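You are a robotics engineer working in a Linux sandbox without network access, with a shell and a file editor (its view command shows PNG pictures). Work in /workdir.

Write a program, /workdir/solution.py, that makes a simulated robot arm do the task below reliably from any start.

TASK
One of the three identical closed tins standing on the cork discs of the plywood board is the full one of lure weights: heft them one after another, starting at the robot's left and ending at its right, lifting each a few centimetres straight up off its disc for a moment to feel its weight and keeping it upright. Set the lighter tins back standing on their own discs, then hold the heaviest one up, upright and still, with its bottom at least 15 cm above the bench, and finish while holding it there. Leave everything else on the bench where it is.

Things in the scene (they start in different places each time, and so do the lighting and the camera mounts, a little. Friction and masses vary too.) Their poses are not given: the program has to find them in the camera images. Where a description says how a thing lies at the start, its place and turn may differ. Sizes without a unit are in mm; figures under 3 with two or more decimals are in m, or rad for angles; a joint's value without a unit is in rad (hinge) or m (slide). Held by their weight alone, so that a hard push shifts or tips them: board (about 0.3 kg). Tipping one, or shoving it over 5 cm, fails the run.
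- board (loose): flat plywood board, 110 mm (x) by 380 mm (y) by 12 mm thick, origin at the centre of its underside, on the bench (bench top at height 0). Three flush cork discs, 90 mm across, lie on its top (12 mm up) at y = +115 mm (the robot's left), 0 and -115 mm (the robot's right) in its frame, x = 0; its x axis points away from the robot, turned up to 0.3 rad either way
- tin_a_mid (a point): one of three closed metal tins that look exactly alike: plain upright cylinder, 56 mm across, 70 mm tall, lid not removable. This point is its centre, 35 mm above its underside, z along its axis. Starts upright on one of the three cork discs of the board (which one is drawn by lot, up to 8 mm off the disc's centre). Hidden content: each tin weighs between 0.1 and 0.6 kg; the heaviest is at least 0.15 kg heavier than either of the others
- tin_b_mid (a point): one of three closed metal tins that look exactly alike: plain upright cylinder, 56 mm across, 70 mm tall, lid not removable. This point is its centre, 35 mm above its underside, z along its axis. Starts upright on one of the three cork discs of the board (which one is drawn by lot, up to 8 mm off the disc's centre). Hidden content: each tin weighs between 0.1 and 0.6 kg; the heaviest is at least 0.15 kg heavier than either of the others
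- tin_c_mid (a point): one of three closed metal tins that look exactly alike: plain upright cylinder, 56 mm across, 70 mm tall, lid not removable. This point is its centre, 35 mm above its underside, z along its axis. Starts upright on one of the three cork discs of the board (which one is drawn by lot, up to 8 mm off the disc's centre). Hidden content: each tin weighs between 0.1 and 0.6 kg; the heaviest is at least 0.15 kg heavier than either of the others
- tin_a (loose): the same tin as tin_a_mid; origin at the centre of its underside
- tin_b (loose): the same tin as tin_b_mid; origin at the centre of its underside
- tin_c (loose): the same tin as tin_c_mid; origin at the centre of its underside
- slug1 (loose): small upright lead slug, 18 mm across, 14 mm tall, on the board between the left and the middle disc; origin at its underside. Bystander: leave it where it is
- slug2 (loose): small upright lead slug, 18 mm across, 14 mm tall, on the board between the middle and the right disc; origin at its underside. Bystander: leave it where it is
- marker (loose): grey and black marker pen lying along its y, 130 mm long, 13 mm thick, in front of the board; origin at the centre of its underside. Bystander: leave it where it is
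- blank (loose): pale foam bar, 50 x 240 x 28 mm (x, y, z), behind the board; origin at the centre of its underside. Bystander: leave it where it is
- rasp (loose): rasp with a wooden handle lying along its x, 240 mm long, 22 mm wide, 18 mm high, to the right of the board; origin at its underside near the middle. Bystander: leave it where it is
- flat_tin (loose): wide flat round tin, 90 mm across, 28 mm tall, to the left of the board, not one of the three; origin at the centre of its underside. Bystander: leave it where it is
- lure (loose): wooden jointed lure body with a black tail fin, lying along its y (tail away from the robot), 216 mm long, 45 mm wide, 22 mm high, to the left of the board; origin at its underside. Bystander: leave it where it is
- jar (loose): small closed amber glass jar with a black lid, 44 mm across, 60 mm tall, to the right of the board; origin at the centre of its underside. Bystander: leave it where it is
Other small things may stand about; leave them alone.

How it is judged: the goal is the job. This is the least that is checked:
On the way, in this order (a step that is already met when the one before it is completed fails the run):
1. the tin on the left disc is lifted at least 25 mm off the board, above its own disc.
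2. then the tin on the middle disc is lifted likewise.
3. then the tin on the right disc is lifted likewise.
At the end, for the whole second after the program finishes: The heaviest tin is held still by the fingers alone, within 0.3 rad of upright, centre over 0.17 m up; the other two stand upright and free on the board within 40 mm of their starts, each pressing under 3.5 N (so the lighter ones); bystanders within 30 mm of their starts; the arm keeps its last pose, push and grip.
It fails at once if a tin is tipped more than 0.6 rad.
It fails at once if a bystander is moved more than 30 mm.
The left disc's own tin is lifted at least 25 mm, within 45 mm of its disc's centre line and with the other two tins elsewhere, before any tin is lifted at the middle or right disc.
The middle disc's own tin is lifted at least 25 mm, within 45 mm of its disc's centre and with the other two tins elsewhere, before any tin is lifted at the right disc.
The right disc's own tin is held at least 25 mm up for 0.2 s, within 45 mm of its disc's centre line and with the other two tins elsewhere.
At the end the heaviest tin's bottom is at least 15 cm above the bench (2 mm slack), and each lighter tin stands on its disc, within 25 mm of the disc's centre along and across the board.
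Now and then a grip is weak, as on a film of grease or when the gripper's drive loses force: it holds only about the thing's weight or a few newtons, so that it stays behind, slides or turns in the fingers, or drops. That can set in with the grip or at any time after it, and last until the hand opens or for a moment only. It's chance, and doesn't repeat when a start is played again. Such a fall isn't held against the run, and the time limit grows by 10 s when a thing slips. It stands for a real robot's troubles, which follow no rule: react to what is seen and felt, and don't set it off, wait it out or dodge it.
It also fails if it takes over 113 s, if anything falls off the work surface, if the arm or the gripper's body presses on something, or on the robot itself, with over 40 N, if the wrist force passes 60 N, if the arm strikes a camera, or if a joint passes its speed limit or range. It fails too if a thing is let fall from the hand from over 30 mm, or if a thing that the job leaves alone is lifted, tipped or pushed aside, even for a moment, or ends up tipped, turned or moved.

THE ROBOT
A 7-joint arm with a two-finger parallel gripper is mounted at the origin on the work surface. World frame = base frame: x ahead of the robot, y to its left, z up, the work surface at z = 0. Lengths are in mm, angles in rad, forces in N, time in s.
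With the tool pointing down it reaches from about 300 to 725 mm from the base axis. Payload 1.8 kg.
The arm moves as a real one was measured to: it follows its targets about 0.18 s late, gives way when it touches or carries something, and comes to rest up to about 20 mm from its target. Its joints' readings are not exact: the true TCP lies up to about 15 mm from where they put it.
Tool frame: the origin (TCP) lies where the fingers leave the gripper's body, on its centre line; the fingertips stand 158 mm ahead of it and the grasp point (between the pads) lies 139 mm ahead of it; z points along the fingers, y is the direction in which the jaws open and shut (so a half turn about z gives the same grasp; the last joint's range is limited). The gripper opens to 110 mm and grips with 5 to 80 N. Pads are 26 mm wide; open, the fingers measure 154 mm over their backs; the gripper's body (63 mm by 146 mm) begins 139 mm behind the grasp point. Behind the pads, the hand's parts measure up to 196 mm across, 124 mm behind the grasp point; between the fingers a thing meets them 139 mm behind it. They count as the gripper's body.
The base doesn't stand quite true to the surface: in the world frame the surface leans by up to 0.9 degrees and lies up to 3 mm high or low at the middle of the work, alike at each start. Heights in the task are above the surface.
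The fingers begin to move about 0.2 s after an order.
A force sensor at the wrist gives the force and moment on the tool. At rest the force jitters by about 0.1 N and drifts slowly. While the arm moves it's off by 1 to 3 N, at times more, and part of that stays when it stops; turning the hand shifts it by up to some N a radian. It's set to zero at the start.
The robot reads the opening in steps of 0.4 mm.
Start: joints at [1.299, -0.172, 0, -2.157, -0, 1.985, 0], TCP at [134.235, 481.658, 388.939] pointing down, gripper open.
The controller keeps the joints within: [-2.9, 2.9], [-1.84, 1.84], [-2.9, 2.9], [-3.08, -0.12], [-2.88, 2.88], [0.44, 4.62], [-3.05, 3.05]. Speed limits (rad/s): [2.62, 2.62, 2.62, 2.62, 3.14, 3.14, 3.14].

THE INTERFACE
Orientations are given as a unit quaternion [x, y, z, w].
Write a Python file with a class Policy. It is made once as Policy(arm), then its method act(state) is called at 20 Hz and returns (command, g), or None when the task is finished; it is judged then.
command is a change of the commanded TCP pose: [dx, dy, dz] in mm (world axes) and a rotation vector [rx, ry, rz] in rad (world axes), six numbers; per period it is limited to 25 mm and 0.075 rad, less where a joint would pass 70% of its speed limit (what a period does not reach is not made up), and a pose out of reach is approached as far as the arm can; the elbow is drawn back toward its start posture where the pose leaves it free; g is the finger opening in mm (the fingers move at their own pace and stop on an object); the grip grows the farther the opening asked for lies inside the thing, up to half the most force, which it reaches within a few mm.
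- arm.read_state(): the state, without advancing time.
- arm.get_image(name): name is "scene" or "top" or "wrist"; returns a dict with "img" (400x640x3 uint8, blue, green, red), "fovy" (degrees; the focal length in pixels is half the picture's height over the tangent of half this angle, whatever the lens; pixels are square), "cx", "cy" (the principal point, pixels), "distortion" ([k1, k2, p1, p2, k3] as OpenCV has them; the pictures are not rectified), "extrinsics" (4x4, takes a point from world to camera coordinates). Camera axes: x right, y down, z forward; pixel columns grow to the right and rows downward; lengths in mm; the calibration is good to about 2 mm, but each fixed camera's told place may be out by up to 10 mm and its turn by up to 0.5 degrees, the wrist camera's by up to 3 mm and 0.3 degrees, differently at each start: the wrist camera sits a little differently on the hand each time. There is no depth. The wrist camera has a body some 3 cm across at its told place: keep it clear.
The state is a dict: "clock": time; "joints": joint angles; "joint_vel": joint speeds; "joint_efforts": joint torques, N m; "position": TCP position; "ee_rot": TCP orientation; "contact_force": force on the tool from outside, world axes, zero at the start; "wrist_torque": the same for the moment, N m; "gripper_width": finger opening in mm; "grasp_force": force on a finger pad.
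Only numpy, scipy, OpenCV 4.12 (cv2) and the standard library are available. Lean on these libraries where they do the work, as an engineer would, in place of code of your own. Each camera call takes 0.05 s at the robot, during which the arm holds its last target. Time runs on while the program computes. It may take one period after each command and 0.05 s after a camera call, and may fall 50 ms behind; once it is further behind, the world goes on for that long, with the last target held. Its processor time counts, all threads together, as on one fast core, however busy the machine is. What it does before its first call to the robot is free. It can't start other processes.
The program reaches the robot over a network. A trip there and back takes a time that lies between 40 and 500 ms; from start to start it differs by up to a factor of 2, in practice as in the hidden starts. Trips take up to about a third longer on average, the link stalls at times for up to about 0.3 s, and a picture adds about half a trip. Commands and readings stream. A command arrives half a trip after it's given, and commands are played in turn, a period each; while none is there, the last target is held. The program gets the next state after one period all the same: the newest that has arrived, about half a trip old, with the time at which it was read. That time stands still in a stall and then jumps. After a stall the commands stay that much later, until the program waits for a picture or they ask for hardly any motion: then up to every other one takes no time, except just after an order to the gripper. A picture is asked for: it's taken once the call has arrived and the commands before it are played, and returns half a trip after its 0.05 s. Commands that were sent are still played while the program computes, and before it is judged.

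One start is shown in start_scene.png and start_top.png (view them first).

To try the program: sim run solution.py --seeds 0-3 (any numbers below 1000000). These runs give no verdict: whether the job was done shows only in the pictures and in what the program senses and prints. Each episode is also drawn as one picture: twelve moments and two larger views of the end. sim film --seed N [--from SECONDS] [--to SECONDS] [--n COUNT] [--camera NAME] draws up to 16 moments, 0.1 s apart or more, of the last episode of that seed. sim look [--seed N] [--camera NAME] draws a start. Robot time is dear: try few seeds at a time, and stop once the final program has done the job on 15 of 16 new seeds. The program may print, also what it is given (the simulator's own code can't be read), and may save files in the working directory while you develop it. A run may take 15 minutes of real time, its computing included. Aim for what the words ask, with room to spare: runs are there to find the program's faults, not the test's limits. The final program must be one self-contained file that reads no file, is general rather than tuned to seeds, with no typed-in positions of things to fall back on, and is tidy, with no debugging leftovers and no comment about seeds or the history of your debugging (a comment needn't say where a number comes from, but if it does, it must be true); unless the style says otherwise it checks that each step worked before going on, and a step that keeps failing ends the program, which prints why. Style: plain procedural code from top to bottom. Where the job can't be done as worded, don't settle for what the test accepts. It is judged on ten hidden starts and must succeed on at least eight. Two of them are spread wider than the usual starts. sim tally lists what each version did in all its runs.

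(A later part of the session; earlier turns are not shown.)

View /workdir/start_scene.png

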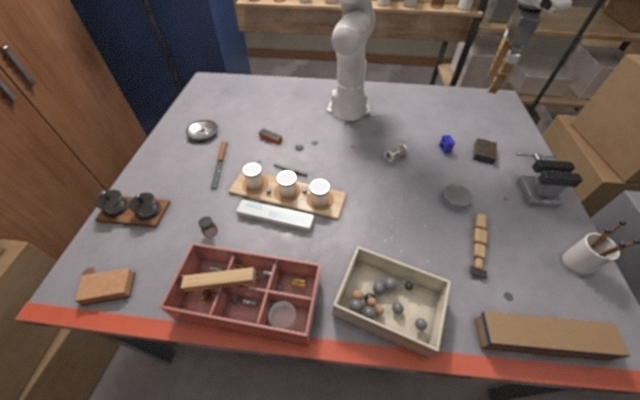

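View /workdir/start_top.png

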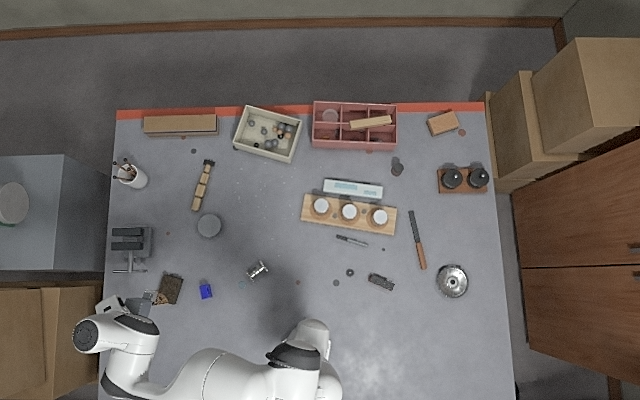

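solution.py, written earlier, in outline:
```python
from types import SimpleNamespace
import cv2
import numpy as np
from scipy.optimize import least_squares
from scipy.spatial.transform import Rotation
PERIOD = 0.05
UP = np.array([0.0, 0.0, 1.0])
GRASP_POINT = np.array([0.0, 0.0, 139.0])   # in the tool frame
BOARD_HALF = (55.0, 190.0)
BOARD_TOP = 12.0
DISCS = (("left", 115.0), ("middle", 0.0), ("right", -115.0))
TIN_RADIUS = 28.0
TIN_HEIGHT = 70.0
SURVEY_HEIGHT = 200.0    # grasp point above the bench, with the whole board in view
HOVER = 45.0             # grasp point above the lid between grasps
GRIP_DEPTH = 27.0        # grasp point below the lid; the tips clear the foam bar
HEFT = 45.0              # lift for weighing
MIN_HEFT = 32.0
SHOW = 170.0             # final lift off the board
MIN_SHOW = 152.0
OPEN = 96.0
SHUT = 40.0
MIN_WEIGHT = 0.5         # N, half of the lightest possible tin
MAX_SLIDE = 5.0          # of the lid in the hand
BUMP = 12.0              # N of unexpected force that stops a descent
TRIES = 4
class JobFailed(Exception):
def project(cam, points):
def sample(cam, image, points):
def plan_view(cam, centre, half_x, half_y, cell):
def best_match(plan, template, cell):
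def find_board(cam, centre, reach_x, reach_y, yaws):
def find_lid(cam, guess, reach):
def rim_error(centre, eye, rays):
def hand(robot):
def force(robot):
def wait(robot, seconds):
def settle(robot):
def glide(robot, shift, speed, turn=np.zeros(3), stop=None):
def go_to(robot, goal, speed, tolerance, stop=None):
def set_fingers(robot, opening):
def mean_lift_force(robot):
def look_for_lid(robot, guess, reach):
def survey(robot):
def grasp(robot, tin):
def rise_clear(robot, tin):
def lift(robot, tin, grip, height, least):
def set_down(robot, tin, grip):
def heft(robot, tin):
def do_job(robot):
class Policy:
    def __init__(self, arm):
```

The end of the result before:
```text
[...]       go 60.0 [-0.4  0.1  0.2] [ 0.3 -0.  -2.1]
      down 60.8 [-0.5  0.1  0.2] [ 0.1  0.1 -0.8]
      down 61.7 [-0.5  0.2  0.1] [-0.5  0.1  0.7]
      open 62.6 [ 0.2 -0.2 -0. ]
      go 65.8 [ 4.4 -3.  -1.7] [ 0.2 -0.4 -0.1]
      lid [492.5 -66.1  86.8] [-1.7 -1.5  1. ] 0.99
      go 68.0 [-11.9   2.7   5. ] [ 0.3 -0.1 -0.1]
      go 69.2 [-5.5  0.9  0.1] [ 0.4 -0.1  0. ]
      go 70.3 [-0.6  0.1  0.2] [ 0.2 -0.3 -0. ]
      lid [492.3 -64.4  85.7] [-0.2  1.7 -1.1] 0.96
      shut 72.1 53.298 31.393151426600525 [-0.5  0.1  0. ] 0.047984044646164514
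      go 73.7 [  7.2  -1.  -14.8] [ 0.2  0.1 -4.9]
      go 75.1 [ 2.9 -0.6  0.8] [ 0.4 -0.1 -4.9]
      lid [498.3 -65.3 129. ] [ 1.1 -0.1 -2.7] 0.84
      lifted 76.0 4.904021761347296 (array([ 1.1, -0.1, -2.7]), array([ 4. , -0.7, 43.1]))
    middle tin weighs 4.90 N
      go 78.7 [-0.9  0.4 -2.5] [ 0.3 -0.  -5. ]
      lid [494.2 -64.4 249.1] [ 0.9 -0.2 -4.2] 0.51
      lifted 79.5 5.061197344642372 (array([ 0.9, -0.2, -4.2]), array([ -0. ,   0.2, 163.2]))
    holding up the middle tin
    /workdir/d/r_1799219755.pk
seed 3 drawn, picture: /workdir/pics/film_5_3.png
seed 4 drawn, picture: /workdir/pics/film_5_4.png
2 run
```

```bash
cd /workdir; python3 -c "
import pickle,glob,cv2,numpy as np
fs=sorted(glob.glob('d/r_*'))
L,I=pickle.load(open(fs[0],'rb')); a=[I[1]['img']]
L,I=pickle.load(open(fs[1],'rb')); a+=[I[k]['img'] for k in (1,3,4,7,10,-2,-1)]
cv2.imwrite('m.png',np.vstack([np.hstack(a[i:i+2]) for i in range(0,8,2)]))
"; python3 -c "import matplotlib; print('mpl')"
```

View /workdir/m.png

View /workdir/pics/film_5_4.png

```text
Traceback (most recent call last):
  File "<string>", line 1, in <module>
    import matplotlib; print('mpl')
    ^^^^^^^^^^^^^^^^^
ModuleNotFoundError: No module named 'matplotlib'
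```

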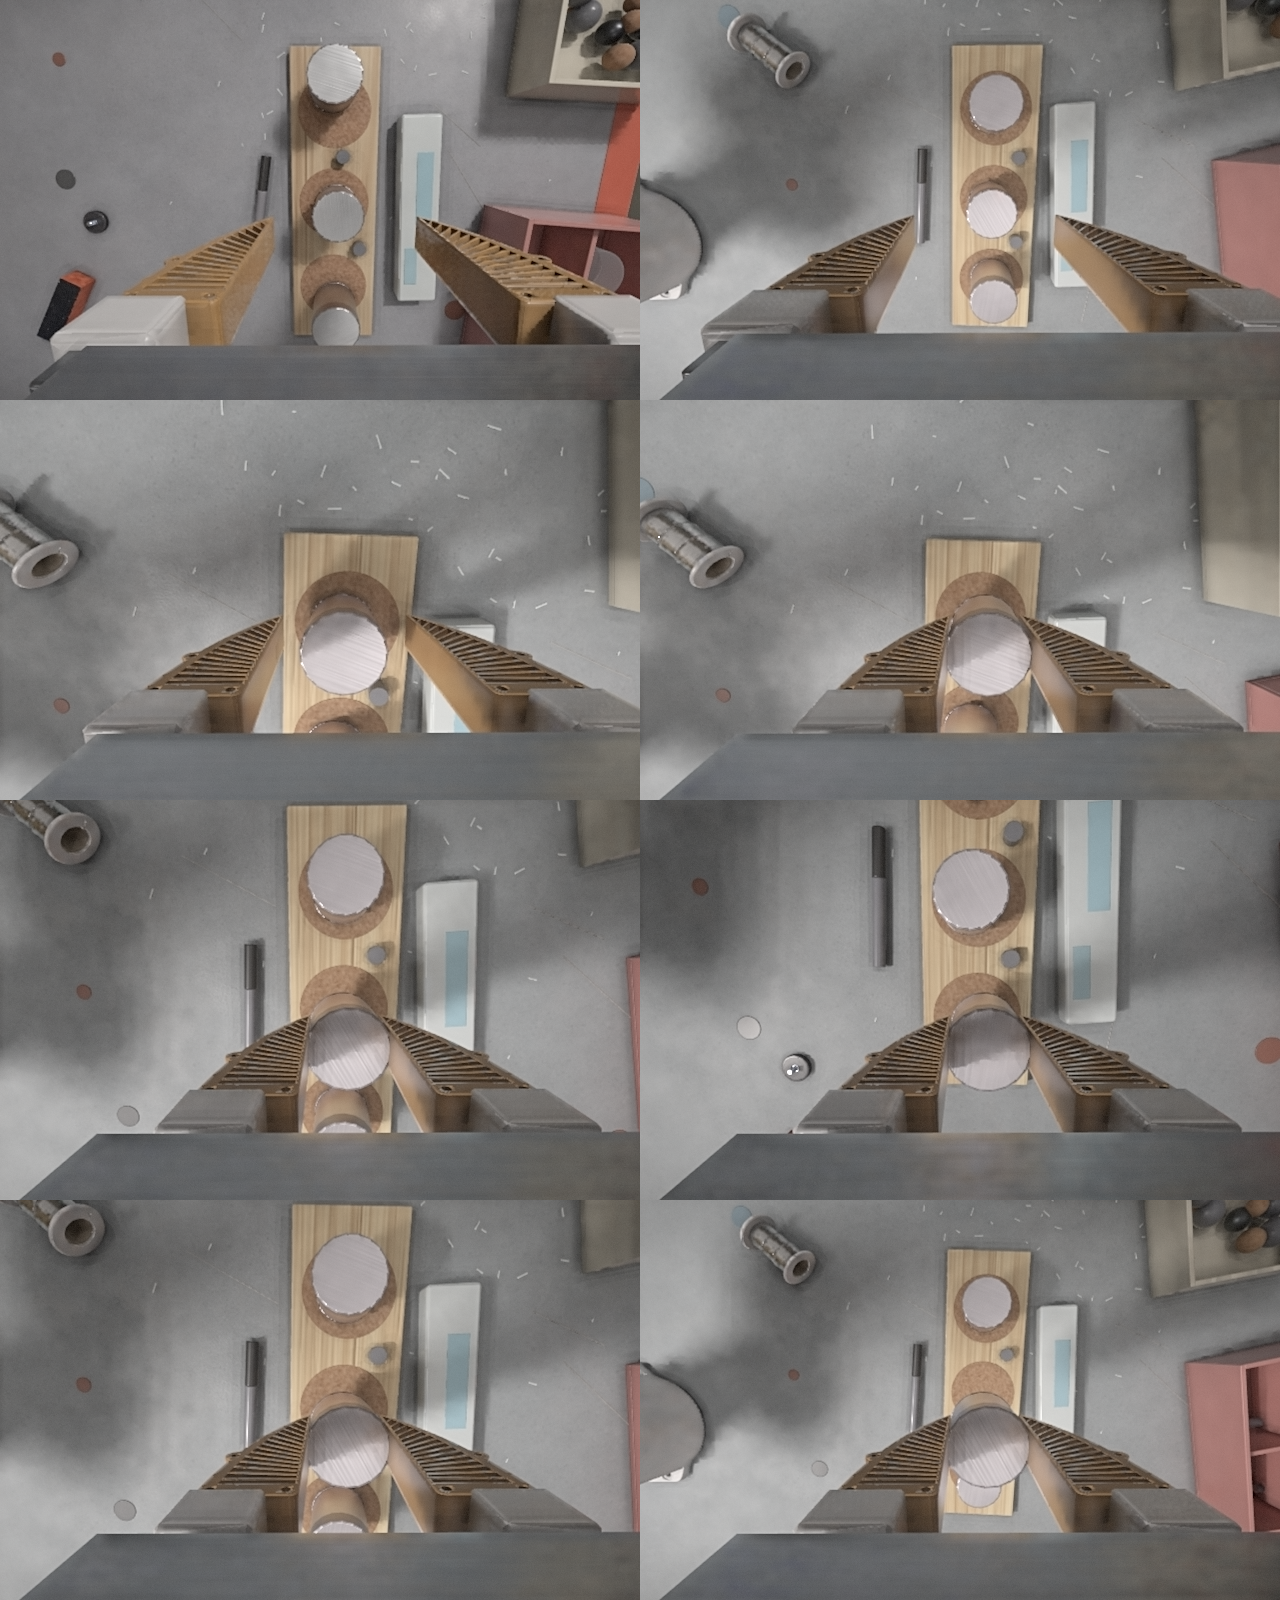

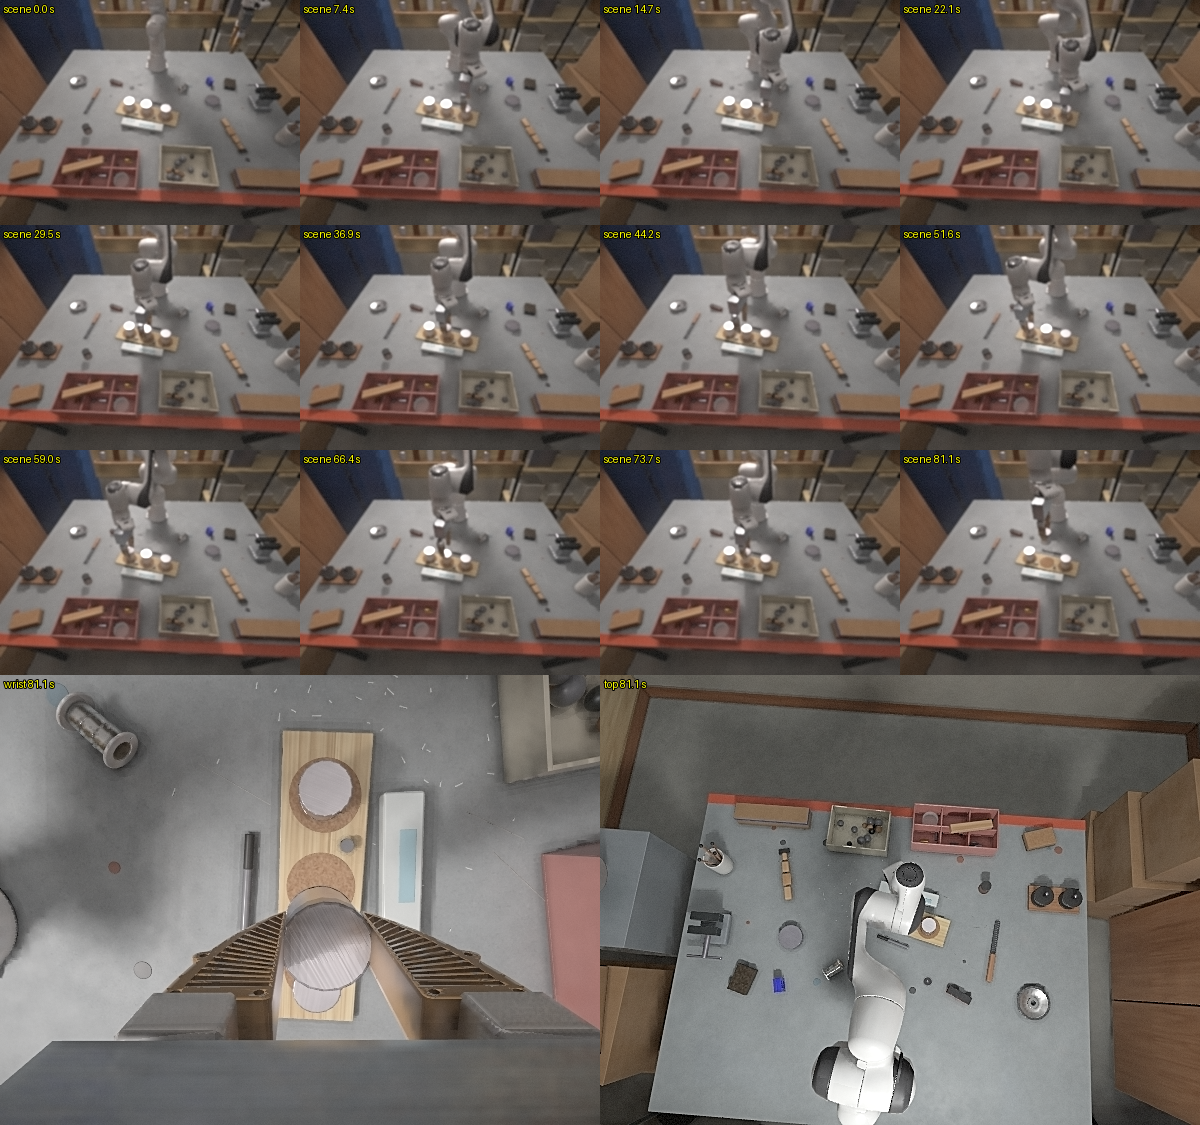

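```bash
cd /workdir; python3 -c "
import pickle,glob,cv2,numpy as np
from solution import *
fs=sorted(glob.glob('d/r_*'))
out=[]
S=[pickle.load(open(f,'rb'))[1][1] for f in fs]+[pickle.load(open(f,'rb'))[1][3] for f in sorted(glob.glob('d/q_*'))]
for cam,(c,yaw) in zip(S,[((584,-150),.04),((500,-65),-.26),((600,48),.26),((522,-152),-.26)]):
  for z in (16,86):
    a,b=np.meshgrid(np.arange(-90,90,.5),np.arange(230,-230,-.5))
    P=np.dstack([c[0]+a*np.cos(yaw)-b*np.sin(yaw),c[1]+a*np.sin(yaw)+b*np.cos(yaw),0*a+z])
    o=sample(cam,cam['img'],P)
    if z==16: out.append(o)
cv2.imwrite('m.png',np.hstack(out))
L,I=pickle.load(open(fs[1],'rb'))
for l in L:
  if 10.5<l['clock']<15 or 29.5<l['clock']<36: print(round(l['clock'],2),l['out'][1],round(l['gripper_width'],1),round(l['grasp_force'],1),np.round(l['contact_force'],1),np.round(l['position']+Rotation.from_quat(l['ee_rot']).apply(GRASP_POINT),1),np.round(l['out'][0][:3],1))
"
```

View /workdir/m.png

```text
10.55 96.0 96.0 0.0 [ 0.1 -0.2  0.3] [529.   48.6  55.7] [0. 0. 0.]
11.02 96.0 96.0 0.0 [0.1 0.  0.2] [529.   48.8  55.7] [0. 0. 0.]
11.06 96.0 96.0 0.0 [0.1 0.  0.2] [529.   48.8  55.7] [0. 0. 0.]
11.11 96.0 96.0 0.0 [ 0.  -0.1  0.1] [529.   48.8  55.7] [0. 0. 0.]
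11.18 96.0 96.0 0.0 [ 0.1 -0.   0.2] [529.   48.8  55.7] [0. 0. 0.]
11.22 96.0 96.0 0.0 [ 0.  -0.   0.2] [529.   48.8  55.7] [0. 0. 0.]
11.27 96.0 96.0 0.0 [ 0.1 -0.   0.2] [529.   48.8  55.7] [0. 0. 0.]
11.3 96.0 96.0 0.0 [-0.1 -0.   0.2] [529.   48.9  55.7] [0. 0. 0.]
11.38 96.0 96.0 0.0 [-0.1  0.1  0.3] [529.   48.9  55.7] [0. 0. 0.]
11.43 96.0 96.0 0.0 [0.  0.  0.2] [529.   48.9  55.7] [0. 0. 0.]
11.46 96.0 96.0 0.0 [0.1 0.  0.2] [529.   48.9  55.7] [0. 0. 0.]
11.5 40.0 96.0 0.0 [0.2 0.  0.2] [529.   49.   55.7] [0. 0. 0.]
11.52 40.0 96.0 0.0 [0.1 0.1 0.1] [529.   49.   55.7] [0. 0. 0.]
11.57 40.0 96.0 0.0 [ 0.  -0.   0.2] [529.   49.   55.7] [0. 0. 0.]
11.68 40.0 96.0 0.0 [0.1 0.  0.2] [529.   49.   55.7] [0. 0. 0.]
11.72 40.0 96.0 0.0 [0.2 0.1 0.1] [529.   49.   55.7] [0. 0. 0.]
11.76 40.0 96.0 0.0 [0.1 0.1 0.2] [529.   49.1  55.7] [0. 0. 0.]
11.81 40.0 96.0 0.0 [0.2 0.1 0.3] [529.   49.1  55.7] [0. 0. 0.]
11.86 40.0 96.0 0.0 [0.2 0.  0.2] [529.   49.1  55.6] [0. 0. 0.]
11.92 40.0 96.0 0.0 [0.1 0.  0.2] [529.   49.1  55.6] [0. 0. 0.]
11.97 40.0 96.0 0.0 [0.4 0.1 0.1] [529.   49.2  55.6] [0. 0. 0.]
12.03 40.0 86.9 0.0 [0.2 0.  0.1] [529.   49.2  55.6] [0. 0. 0.]
12.04 40.0 81.6 0.0 [ 0.2 -0.   0. ] [529.   49.2  55.6] [0. 0. 0.]
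12.09 40.0 63.9 0.0 [0.3 0.1 0.2] [529.   49.2  55.6] [0. 0. 0.]
12.16 40.0 54.1 39.5 [0.2 0.3 0.5] [529.3  49.3  55.9] [0. 0. 0.]
12.22 40.0 54.1 39.5 [0.  0.4 0.5] [529.4  49.3  55.9] [0. 0. 0.]
12.27 40.0 54.1 39.5 [0.1 0.3 0.6] [529.4  49.3  55.9] [0. 0. 0.]
12.3 40.0 54.1 39.5 [-0.   0.2  0.7] [529.4  49.3  55.9] [0. 0. 0.]
12.3 40.0 54.1 39.5 [-0.   0.2  0.7] [529.4  49.3  55.9] [0. 0. 0.]
12.41 40.0 54.1 39.5 [0.1 0.2 1. ] [529.4  49.3  55.9] [0.  0.  0.3]
12.45 40.0 54.1 39.5 [0.  0.2 0.9] [529.4  49.3  55.9] [0. 0. 1.]
12.5 40.0 54.1 39.5 [0.  0.2 1. ] [529.4  49.3  55.9] [0.  0.  1.7]
12.55 40.0 54.1 39.5 [0.1 0.2 1. ] [529.4  49.3  55.9] [0.  0.  2.2]
12.6 40.0 54.1 39.5 [0.1 0.2 1.1] [529.4  49.3  55.9] [0.  0.  2.8]
12.65 40.0 54.1 39.5 [0.1 0.3 1.2] [529.4  49.3  55.9] [0.  0.  3.2]
12.72 40.0 54.1 39.5 [-0.   0.2  1.2] [529.4  49.3  55.9] [0.  0.  3.6]
12.77 40.0 54.1 39.5 [0.  0.2 1.3] [529.4  49.3  55.9] [0.  0.  3.8]
12.82 40.0 54.1 39.5 [0.1 0.2 1.4] [529.4  49.3  55.9] [0.  0.  3.9]
12.87 40.0 54.1 39.5 [0.1 0.1 1.4] [529.4  49.3  55.9] [0.  0.  3.9]
12.93 40.0 54.1 39.5 [0.1 0.1 0.9] [529.4  49.3  55.9] [0.  0.  3.8]
12.97 40.0 54.1 39.5 [ 0.3  0.1 -0.3] [529.4  49.3  55.9] [0.  0.  3.6]
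13.02 40.0 54.1 39.5 [ 0.2  0.4 -1.1] [529.4  49.3  56. ] [0.  0.  3.2]
13.06 40.0 54.1 39.5 [ 0.   0.2 -1.5] [529.5  49.3  56.1] [0.  0.  2.8]
13.11 40.0 54.1 39.5 [ 0.2  0.3 -2. ] [529.8  49.5  56.7] [0.  0.  2.2]
13.18 40.0 54.1 39.5 [ 0.5  0.3 -2.2] [530.6  49.7  58.3] [0.  0.  1.7]
13.22 40.0 54.1 39.5 [ 0.2  0.  -2.3] [531.6  50.   60.4] [0. 0. 1.]
13.28 40.0 54.1 39.5 [ 0.4  0.5 -1.5] [532.9  50.2  63.1] [0.  0.  0.3]
13.32 40.0 54.1 39.5 [-0.2  0.5 -1. ] [533.6  50.5  66.4] [0. 0. 0.]
13.37 40.0 54.1 39.5 [-0.   0.7 -1.6] [533.7  50.6  69.3] [0. 0. 0.]
13.4 40.0 54.1 39.5 [-0.3  0.4 -1.7] [533.6  50.7  71.9] [0. 0. 0.]
13.46 40.0 54.1 39.5 [ 0.5  0.  -1.2] [533.3  50.8  76.5] [0. 0. 0.]
13.51 40.0 54.1 39.5 [-0.2 -0.  -1.1] [533.   50.8  80.4] [0. 0. 0.]
13.54 40.0 54.1 39.5 [ 0.5 -0.1 -1.6] [532.9  50.9  83. ] [0. 0. 0.]
13.59 40.0 54.1 39.5 [ 0.   0.3 -1.2] [532.7  50.9  86.5] [0. 0. 0.]
13.65 40.0 54.1 39.5 [-0.1  0.3 -1.1] [532.6  51.   89.8] [0. 0. 0.]
13.69 40.0 54.1 39.5 [ 0.   0.6 -0.7] [532.6  51.   91.7] [0. 0. 0.]
13.74 40.0 54.1 39.5 [ 0.1 -0.3 -1. ] [532.5  51.   93.2] [0. 0. 0.]
13.79 40.0 54.1 39.5 [ 0.1 -0.3 -1.2] [532.5  51.   94.1] [0. 0. 0.]
13.86 40.0 54.1 39.5 [ 0.6 -0.2 -1.4] [532.6  51.   94.4] [0. 0. 0.]
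13.92 40.0 54.1 39.5 [ 0.3 -0.1 -1.3] [532.4  51.   94.4] [0. 0. 0.]
13.97 40.0 54.1 39.5 [ 0.4  0.  -1.5] [532.4  51.   94.4] [0. 0. 0.]
14.02 40.0 54.1 39.5 [ 0.4 -0.1 -1.4] [532.3  51.   94.3] [0. 0. 0.]
14.07 40.0 54.1 39.5 [ 0.5 -0.1 -1.4] [532.3  51.   94.3] [0. 0. 0.]
14.12 40.0 54.1 39.5 [ 0.4 -0.1 -1.5] [532.3  51.   94.3] [0. 0. 0.]
14.17 40.0 54.1 39.5 [ 0.5 -0.1 -1.4] [532.3  51.   94.3] [0. 0. 0.]
14.22 40.0 54.1 39.5 [ 0.4 -0.  -1.5] [532.3  51.1  94.3] [0. 0. 0.]
14.26 40.0 54.1 39.5 [ 0.4 -0.  -1.4] [532.3  51.1  94.3] [0. 0. 0.]
14.32 40.0 54.1 39.5 [ 0.5 -0.  -1.5] [532.3  51.1  94.3] [0. 0. 0.]
14.37 40.0 54.1 39.5 [ 0.4 -0.1 -1.4] [532.3  51.1  94.3] [0. 0. 0.]
14.42 40.0 54.1 39.5 [ 0.5  0.  -1.5] [532.3  51.1  94.3] [0. 0. 0.]
14.47 40.0 54.1 39.5 [ 0.4 -0.1 -1.4] [532.3  51.1  94.3] [0. 0. 0.]
14.87 40.0 54.1 39.5 [ 0.5 -0.1 -1.4] [532.3  51.1  94.3] [-0.  -0.  -0.3]
14.92 40.0 54.1 39.5 [ 0.4 -0.1 -1.4] [532.3  51.1  94.3] [-0.1 -0.  -0.9]
14.98 40.0 54.1 39.5 [ 0.5 -0.1 -1.4] [532.3  51.1  94.3] [-0.1 -0.1 -1.4]
29.52 96.0 96.0 0.0 [-0.  -0.3 -0.3] [493.9 -66.3  60.2] [0. 0. 0.]
29.56 96.0 96.0 0.0 [-0.  -0.2 -0.3] [493.9 -66.3  60.1] [0. 0. 0.]
29.61 96.0 96.0 0.0 [-0.1 -0.  -0.2] [494.  -66.3  59.9] [0. 0. 0.]
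29.62 96.0 96.0 0.0 [-0.1  0.  -0.2] [494.  -66.3  59.9] [0. 0. 0.]
29.68 96.0 96.0 0.0 [-0.1 -0.1 -0.3] [493.9 -66.3  59.9] [0. 0. 0.]
30.14 96.0 96.0 0.0 [-0.2 -0.1 -0.4] [494.  -66.2  59.9] [0. 0. 0.]
30.19 96.0 96.0 0.0 [-0.1 -0.2 -0.3] [494.  -66.2  59.9] [0. 0. 0.]
30.24 96.0 96.0 0.0 [-0.  -0.1 -0.3] [494.  -66.2  59.9] [0. 0. 0.]
30.29 96.0 96.0 0.0 [-0.1 -0.1 -0.3] [494.  -66.2  59.9] [0. 0. 0.]
30.31 96.0 96.0 0.0 [-0.1 -0.2 -0.4] [494.  -66.2  59.9] [0. 0. 0.]
30.35 96.0 96.0 0.0 [-0.1 -0.1 -0.3] [494.  -66.2  59.9] [0. 0. 0.]
30.43 96.0 96.0 0.0 [-0.1 -0.1 -0.4] [494.  -66.2  59.9] [0. 0. 0.]
30.48 96.0 96.0 0.0 [-0.2 -0.1 -0.4] [494.  -66.2  59.9] [0. 0. 0.]
30.52 96.0 96.0 0.0 [-0.1 -0.1 -0.4] [494.  -66.2  59.9] [0. 0. 0.]
30.54 96.0 96.0 0.0 [-0.2 -0.1 -0.4] [494.  -66.2  59.9] [0. 0. 0.]
30.58 40.0 96.0 0.0 [-0.2 -0.  -0.4] [494.  -66.2  59.9] [0. 0. 0.]
30.69 40.0 96.0 0.0 [-0.1 -0.1 -0.5] [494.  -66.2  59.9] [0. 0. 0.]
30.73 40.0 96.0 0.0 [-0.1 -0.  -0.3] [494.  -66.2  59.9] [0. 0. 0.]
30.77 40.0 96.0 0.0 [-0.1 -0.  -0.4] [494.  -66.2  59.9] [0. 0. 0.]
30.82 40.0 96.0 0.0 [-0.1 -0.1 -0.4] [494.  -66.2  59.9] [0. 0. 0.]
30.86 40.0 96.0 0.0 [-0.1 -0.  -0.4] [494.  -66.2  59.9] [0. 0. 0.]
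30.9 40.0 96.0 0.0 [-0.1  0.  -0.3] [494.  -66.2  59.9] [0. 0. 0.]
30.99 40.0 96.0 0.0 [-0.2 -0.  -0.4] [494.  -66.2  59.9] [0. 0. 0.]
31.02 40.0 96.0 0.0 [-0.2 -0.1 -0.5] [494.  -66.2  59.9] [0. 0. 0.]
31.07 40.0 96.0 0.0 [-0.1 -0.  -0.5] [494.  -66.2  59.9] [0. 0. 0.]
31.11 40.0 89.2 0.0 [-0.1 -0.  -0.5] [494.  -66.2  59.9] [0. 0. 0.]
31.16 40.0 73.0 0.0 [-0.  -0.1 -0.5] [494.  -66.1  59.9] [0. 0. 0.]
31.23 40.0 54.1 39.6 [-0.9 -0.2  0. ] [494.2 -66.2  60. ] [0. 0. 0.]
31.27 40.0 54.1 39.6 [-1.3 -0.   0.9] [494.3 -66.2  60. ] [0. 0. 0.]
31.32 40.0 54.1 39.6 [-1.2 -0.1  0.9] [494.3 -66.2  60. ] [0. 0. 0.]
31.39 40.0 54.1 39.6 [-1.3 -0.   1. ] [494.3 -66.2  60. ] [0. 0. 0.]
31.44 40.0 53.7 24.8 [-0.  -0.1 -0.9] [494.8 -66.3  60.2] [0.  0.  0.3]
31.49 40.0 53.7 21.8 [-0.3  0.   0.2] [494.8 -66.3  60.1] [0. 0. 1.]
31.54 40.0 53.7 21.5 [-0.3 -0.2  0.3] [494.8 -66.3  60.2] [0.  0.  1.7]
31.58 40.0 53.7 21.4 [-0.4 -0.3  0.2] [494.8 -66.3  60.1] [0.  0.  2.2]
31.63 40.0 53.7 21.4 [-0.4 -0.2  0.2] [494.8 -66.3  60.1] [0.  0.  2.8]
31.68 40.0 53.7 21.4 [-0.4 -0.1  0.2] [494.8 -66.3  60.1] [0.  0.  3.2]
31.74 40.0 53.7 21.4 [-0.4 -0.1  0.2] [494.8 -66.3  60.1] [0.  0.  3.6]
31.79 40.0 53.7 21.4 [-0.4 -0.2 -0.1] [494.8 -66.3  60.2] [0.  0.  3.8]
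31.83 40.0 53.7 21.4 [-0.6 -0.2 -0.1] [494.9 -66.3  60.2] [0.  0.  3.9]
31.88 40.0 53.7 21.4 [-0.8 -0.1 -0.3] [494.9 -66.3  60.2] [0.  0.  3.9]
31.93 40.0 53.7 21.4 [-0.8 -0.1 -0.3] [494.9 -66.3  60.2] [0.  0.  3.8]
31.99 40.0 53.7 21.4 [-1.2 -0.2 -0.8] [495.  -66.3  60.3] [0.  0.  3.6]
32.02 40.0 53.7 21.4 [-1.6  0.1 -0.6] [495.1 -66.3  60.3] [0.  0.  3.2]
32.03 40.0 53.7 21.4 [-1.6 -0.  -0.8] [495.1 -66.3  60.3] [0.  0.  2.8]
32.08 40.0 53.7 21.4 [-1.4 -0.3 -2.1] [495.5 -66.3  60.6] [0.  0.  2.2]
32.18 40.0 53.7 21.4 [-0.7  0.2 -2.9] [497.3 -66.5  61.9] [0.  0.  1.7]
32.23 40.0 52.9 40.0 [ 0.1 -0.3 -5.2] [498.3 -66.6  63.1] [0. 0. 1.]
32.29 40.0 52.9 40.0 [ 0.3 -0.2 -5.6] [499.3 -66.7  64.8] [0.  0.  0.3]
32.33 40.0 52.9 40.0 [ 0.8  0.  -5.6] [499.9 -66.7  66.4] [0. 0. 0.]
32.38 40.0 52.9 40.0 [ 0.  -0.1 -5.5] [500.4 -66.8  68.8] [0. 0. 0.]
32.42 40.0 52.9 40.0 [ 0.4 -0.2 -5.5] [500.7 -66.8  70.7] [0. 0. 0.]
32.47 40.0 52.9 40.0 [ 0.1 -0.  -5.5] [501.2 -66.8  73.9] [0. 0. 0.]
32.53 40.0 52.9 40.0 [-0.6 -0.2 -5.1] [501.7 -66.9  78.4] [0. 0. 0.]
32.58 40.0 52.9 40.0 [ 0.  -0.2 -4.6] [502.1 -66.9  81.6] [0. 0. 0.]
32.63 40.0 52.9 40.0 [-0.   0.1 -4. ] [502.3 -66.9  84.6] [0. 0. 0.]
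32.69 40.0 52.9 40.0 [ 0.1 -0.  -4.2] [502.5 -66.9  87.3] [0. 0. 0.]
32.73 40.0 52.9 40.0 [ 0.6  0.1 -4.1] [502.5 -66.9  88.8] [0. 0. 0.]
32.78 40.0 52.9 40.0 [-0.  -0.  -3.8] [502.5 -66.8  89.9] [0. 0. 0.]
32.84 40.0 52.9 40.0 [-0.2 -0.  -4.4] [502.4 -66.8  90.6] [0. 0. 0.]
32.88 40.0 52.9 40.0 [-0.1 -0.  -4.6] [502.4 -66.8  90.6] [0. 0. 0.]
32.93 40.0 52.9 40.0 [-0.2 -0.2 -4.8] [502.3 -66.8  90.6] [0. 0. 0.]
32.97 40.0 52.9 40.0 [-0.2 -0.2 -4.9] [502.3 -66.8  90.6] [0. 0. 0.]
33.02 40.0 52.9 40.0 [-0.1 -0.1 -4.9] [502.2 -66.8  90.6] [0. 0. 0.]
33.09 40.0 52.9 40.0 [-0.1 -0.1 -4.8] [502.2 -66.8  90.6] [-0.2  0.   0.4]
33.12 40.0 52.9 40.0 [-0.1 -0.2 -4.9] [502.2 -66.8  90.6] [-0.5  0.   1. ]
33.17 40.0 52.9 40.0 [-0.  -0.  -4.9] [502.2 -66.8  90.6] [-0.8  0.1  1.6]
33.18 40.0 52.9 40.0 [-0.  -0.1 -4.9] [502.2 -66.8  90.6] [-1.   0.1  2. ]
33.23 40.0 52.9 40.0 [ 0.  -0.1 -4.8] [502.2 -66.8  90.6] [-1.1  0.1  2.3]
33.32 40.0 52.9 40.0 [ 0.1 -0.2 -4.8] [502.2 -66.8  90.6] [-1.1  0.1  2.3]
33.35 40.0 52.9 40.0 [ 0.1 -0.1 -4.8] [502.2 -66.8  90.6] [-1.   0.1  2. ]
33.4 40.0 52.9 40.0 [-0.  -0.1 -4.9] [502.2 -66.8  90.6] [-0.8  0.1  1.6]
33.48 40.0 52.9 40.0 [-0.1 -0.1 -4.9] [502.1 -66.8  90.6] [-0.5  0.   1. ]
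33.52 40.0 52.9 40.0 [ 0.1 -0.1 -4.9] [502.  -66.8  90.5] [-0.2  0.   0.4]
33.58 40.0 52.9 40.0 [ 0.  -0.  -5.2] [501.7 -66.7  90.6] [0. 0. 0.]
33.62 40.0 52.9 40.0 [-0.1 -0.  -5.3] [501.2 -66.7  90.9] [0. 0. 0.]
33.67 40.0 52.9 40.0 [ 0.6 -0.1 -5.3] [500.6 -66.6  91.6] [0. 0. 0.]
33.73 40.0 52.9 40.0 [ 0.6 -0.1 -5.1] [500.  -66.6  92.8] [0. 0. 0.]
33.76 40.0 52.9 40.0 [ 0.5  0.2 -5. ] [499.6 -66.6  93.9] [0. 0. 0.]
33.84 40.0 52.9 40.0 [ 0.7  0.5 -5.1] [498.6 -66.5  97.2] [0. 0. 0.]
33.84 40.0 52.9 40.0 [ 0.7  0.5 -5.1] [498.6 -66.5  97.2] [0. 0. 0.]
33.84 40.0 52.9 40.0 [ 0.7  0.5 -5.1] [498.6 -66.5  97.2] [0. 0. 0.]
33.84 40.0 52.9 40.0 [ 0.7  0.5 -5.1] [498.6 -66.5  97.2] [0. 0. 0.]
33.84 40.0 52.9 40.0 [ 0.7  0.5 -5.1] [498.6 -66.5  97.2] [0. 0. 0.]
34.08 40.0 52.9 40.0 [ 0.2 -0.1 -4.8] [498.1 -66.5 105.2] [0. 0. 0.]
34.12 40.0 52.9 40.0 [ 0.4  0.1 -4.8] [498.1 -66.5 105.7] [0. 0. 0.]
34.17 40.0 52.9 40.0 [ 0.3 -0.  -4.7] [498.2 -66.5 105.9] [0. 0. 0.]
34.23 40.0 52.9 40.0 [ 0.3 -0.1 -5. ] [498.1 -66.5 105.9] [0. 0. 0.]
34.27 40.0 52.9 40.0 [ 0.4 -0.1 -5.1] [498.1 -66.5 105.9] [0. 0. 0.]
34.34 40.0 52.9 40.0 [ 0.3 -0.  -5. ] [498.  -66.4 105.9] [0. 0. 0.]
34.39 40.0 52.9 40.0 [ 0.2 -0.1 -4.9] [498.  -66.4 105.9] [0. 0. 0.]
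34.44 40.0 52.9 40.0 [ 0.3 -0.1 -5. ] [498.  -66.4 105.9] [0. 0. 0.]
34.49 40.0 52.9 40.0 [ 0.2 -0.2 -5. ] [498.  -66.4 105.9] [0. 0. 0.]
34.53 40.0 52.9 40.0 [ 0.3 -0.1 -4.9] [498.  -66.5 105.9] [0. 0. 0.]
34.58 40.0 52.9 40.0 [ 0.3 -0.  -4.9] [498.  -66.5 105.9] [0. 0. 0.]
34.63 40.0 52.9 40.0 [ 0.3 -0.1 -4.9] [498.  -66.5 105.9] [0. 0. 0.]
34.67 40.0 52.9 40.0 [ 0.3 -0.1 -5. ] [498.  -66.5 105.9] [0. 0. 0.]
34.73 40.0 52.9 40.0 [ 0.2 -0.1 -4.9] [498.  -66.5 105.9] [0. 0. 0.]
34.77 40.0 52.9 40.0 [ 0.2  0.  -4.9] [498.  -66.5 105.9] [0. 0. 0.]
35.2 40.0 52.9 40.0 [ 0.2 -0.1 -4.9] [498.  -66.5 105.9] [-0.   0.  -0.3]
35.23 40.0 52.9 40.0 [ 0.3 -0.  -4.9] [498.  -66.5 105.9] [-0.1  0.  -0.8]
35.27 40.0 52.9 40.0 [ 0.2 -0.1 -4.9] [498.  -66.5 105.9] [-0.1  0.  -1.2]
35.37 40.0 52.9 40.0 [ 0.1 -0.1 -5. ] [498.  -66.5 105.9] [-0.1  0.  -1.7]
35.39 40.0 52.9 40.0 [ 0.1  0.  -4.9] [498.  -66.5 105.9] [-0.1  0.  -2.1]
35.44 40.0 52.9 40.0 [ 0.2 -0.1 -5. ] [498.  -66.5 105.9] [-0.2  0.  -2.5]
35.52 40.0 52.9 40.0 [ 0.2 -0.1 -5. ] [498.  -66.5 105.9] [-0.2  0.  -2.8]
35.55 40.0 52.9 40.0 [ 0.2 -0.  -4.9] [498.  -66.5 105.9] [-0.2  0.  -3.1]
35.6 40.0 52.9 40.0 [ 0.2 -0.1 -5. ] [498.  -66.5 105.9] [-0.2  0.  -3.3]
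35.65 40.0 52.9 40.0 [ 0.3 -0.1 -4.9] [498.  -66.5 105.9] [-0.2  0.  -3.4]
35.7 40.0 52.9 40.0 [ 0.4 -0.  -4.9] [497.9 -66.5 105.8] [-0.2  0.  -3.4]
35.75 40.0 52.9 40.0 [ 0.5  0.1 -4.6] [497.6 -66.4 105.6] [-0.2  0.  -3.4]
35.79 40.0 52.9 40.0 [ 0.9  0.1 -4.6] [497.  -66.4 105.1] [-0.2  0.  -3.3]
35.86 40.0 52.9 40.0 [ 0.5 -0.4 -4.6] [495.6 -66.2 104.1] [-0.2  0.  -3.1]
35.91 40.0 52.9 40.0 [ 0.9 -0.4 -4.5] [494.1 -66.  102.9] [-0.2  0.  -2.8]
35.95 40.0 52.9 40.0 [ 0.7 -1.  -4.5] [492.6 -65.9 101.6] [-0.2  0.  -2.5]
```

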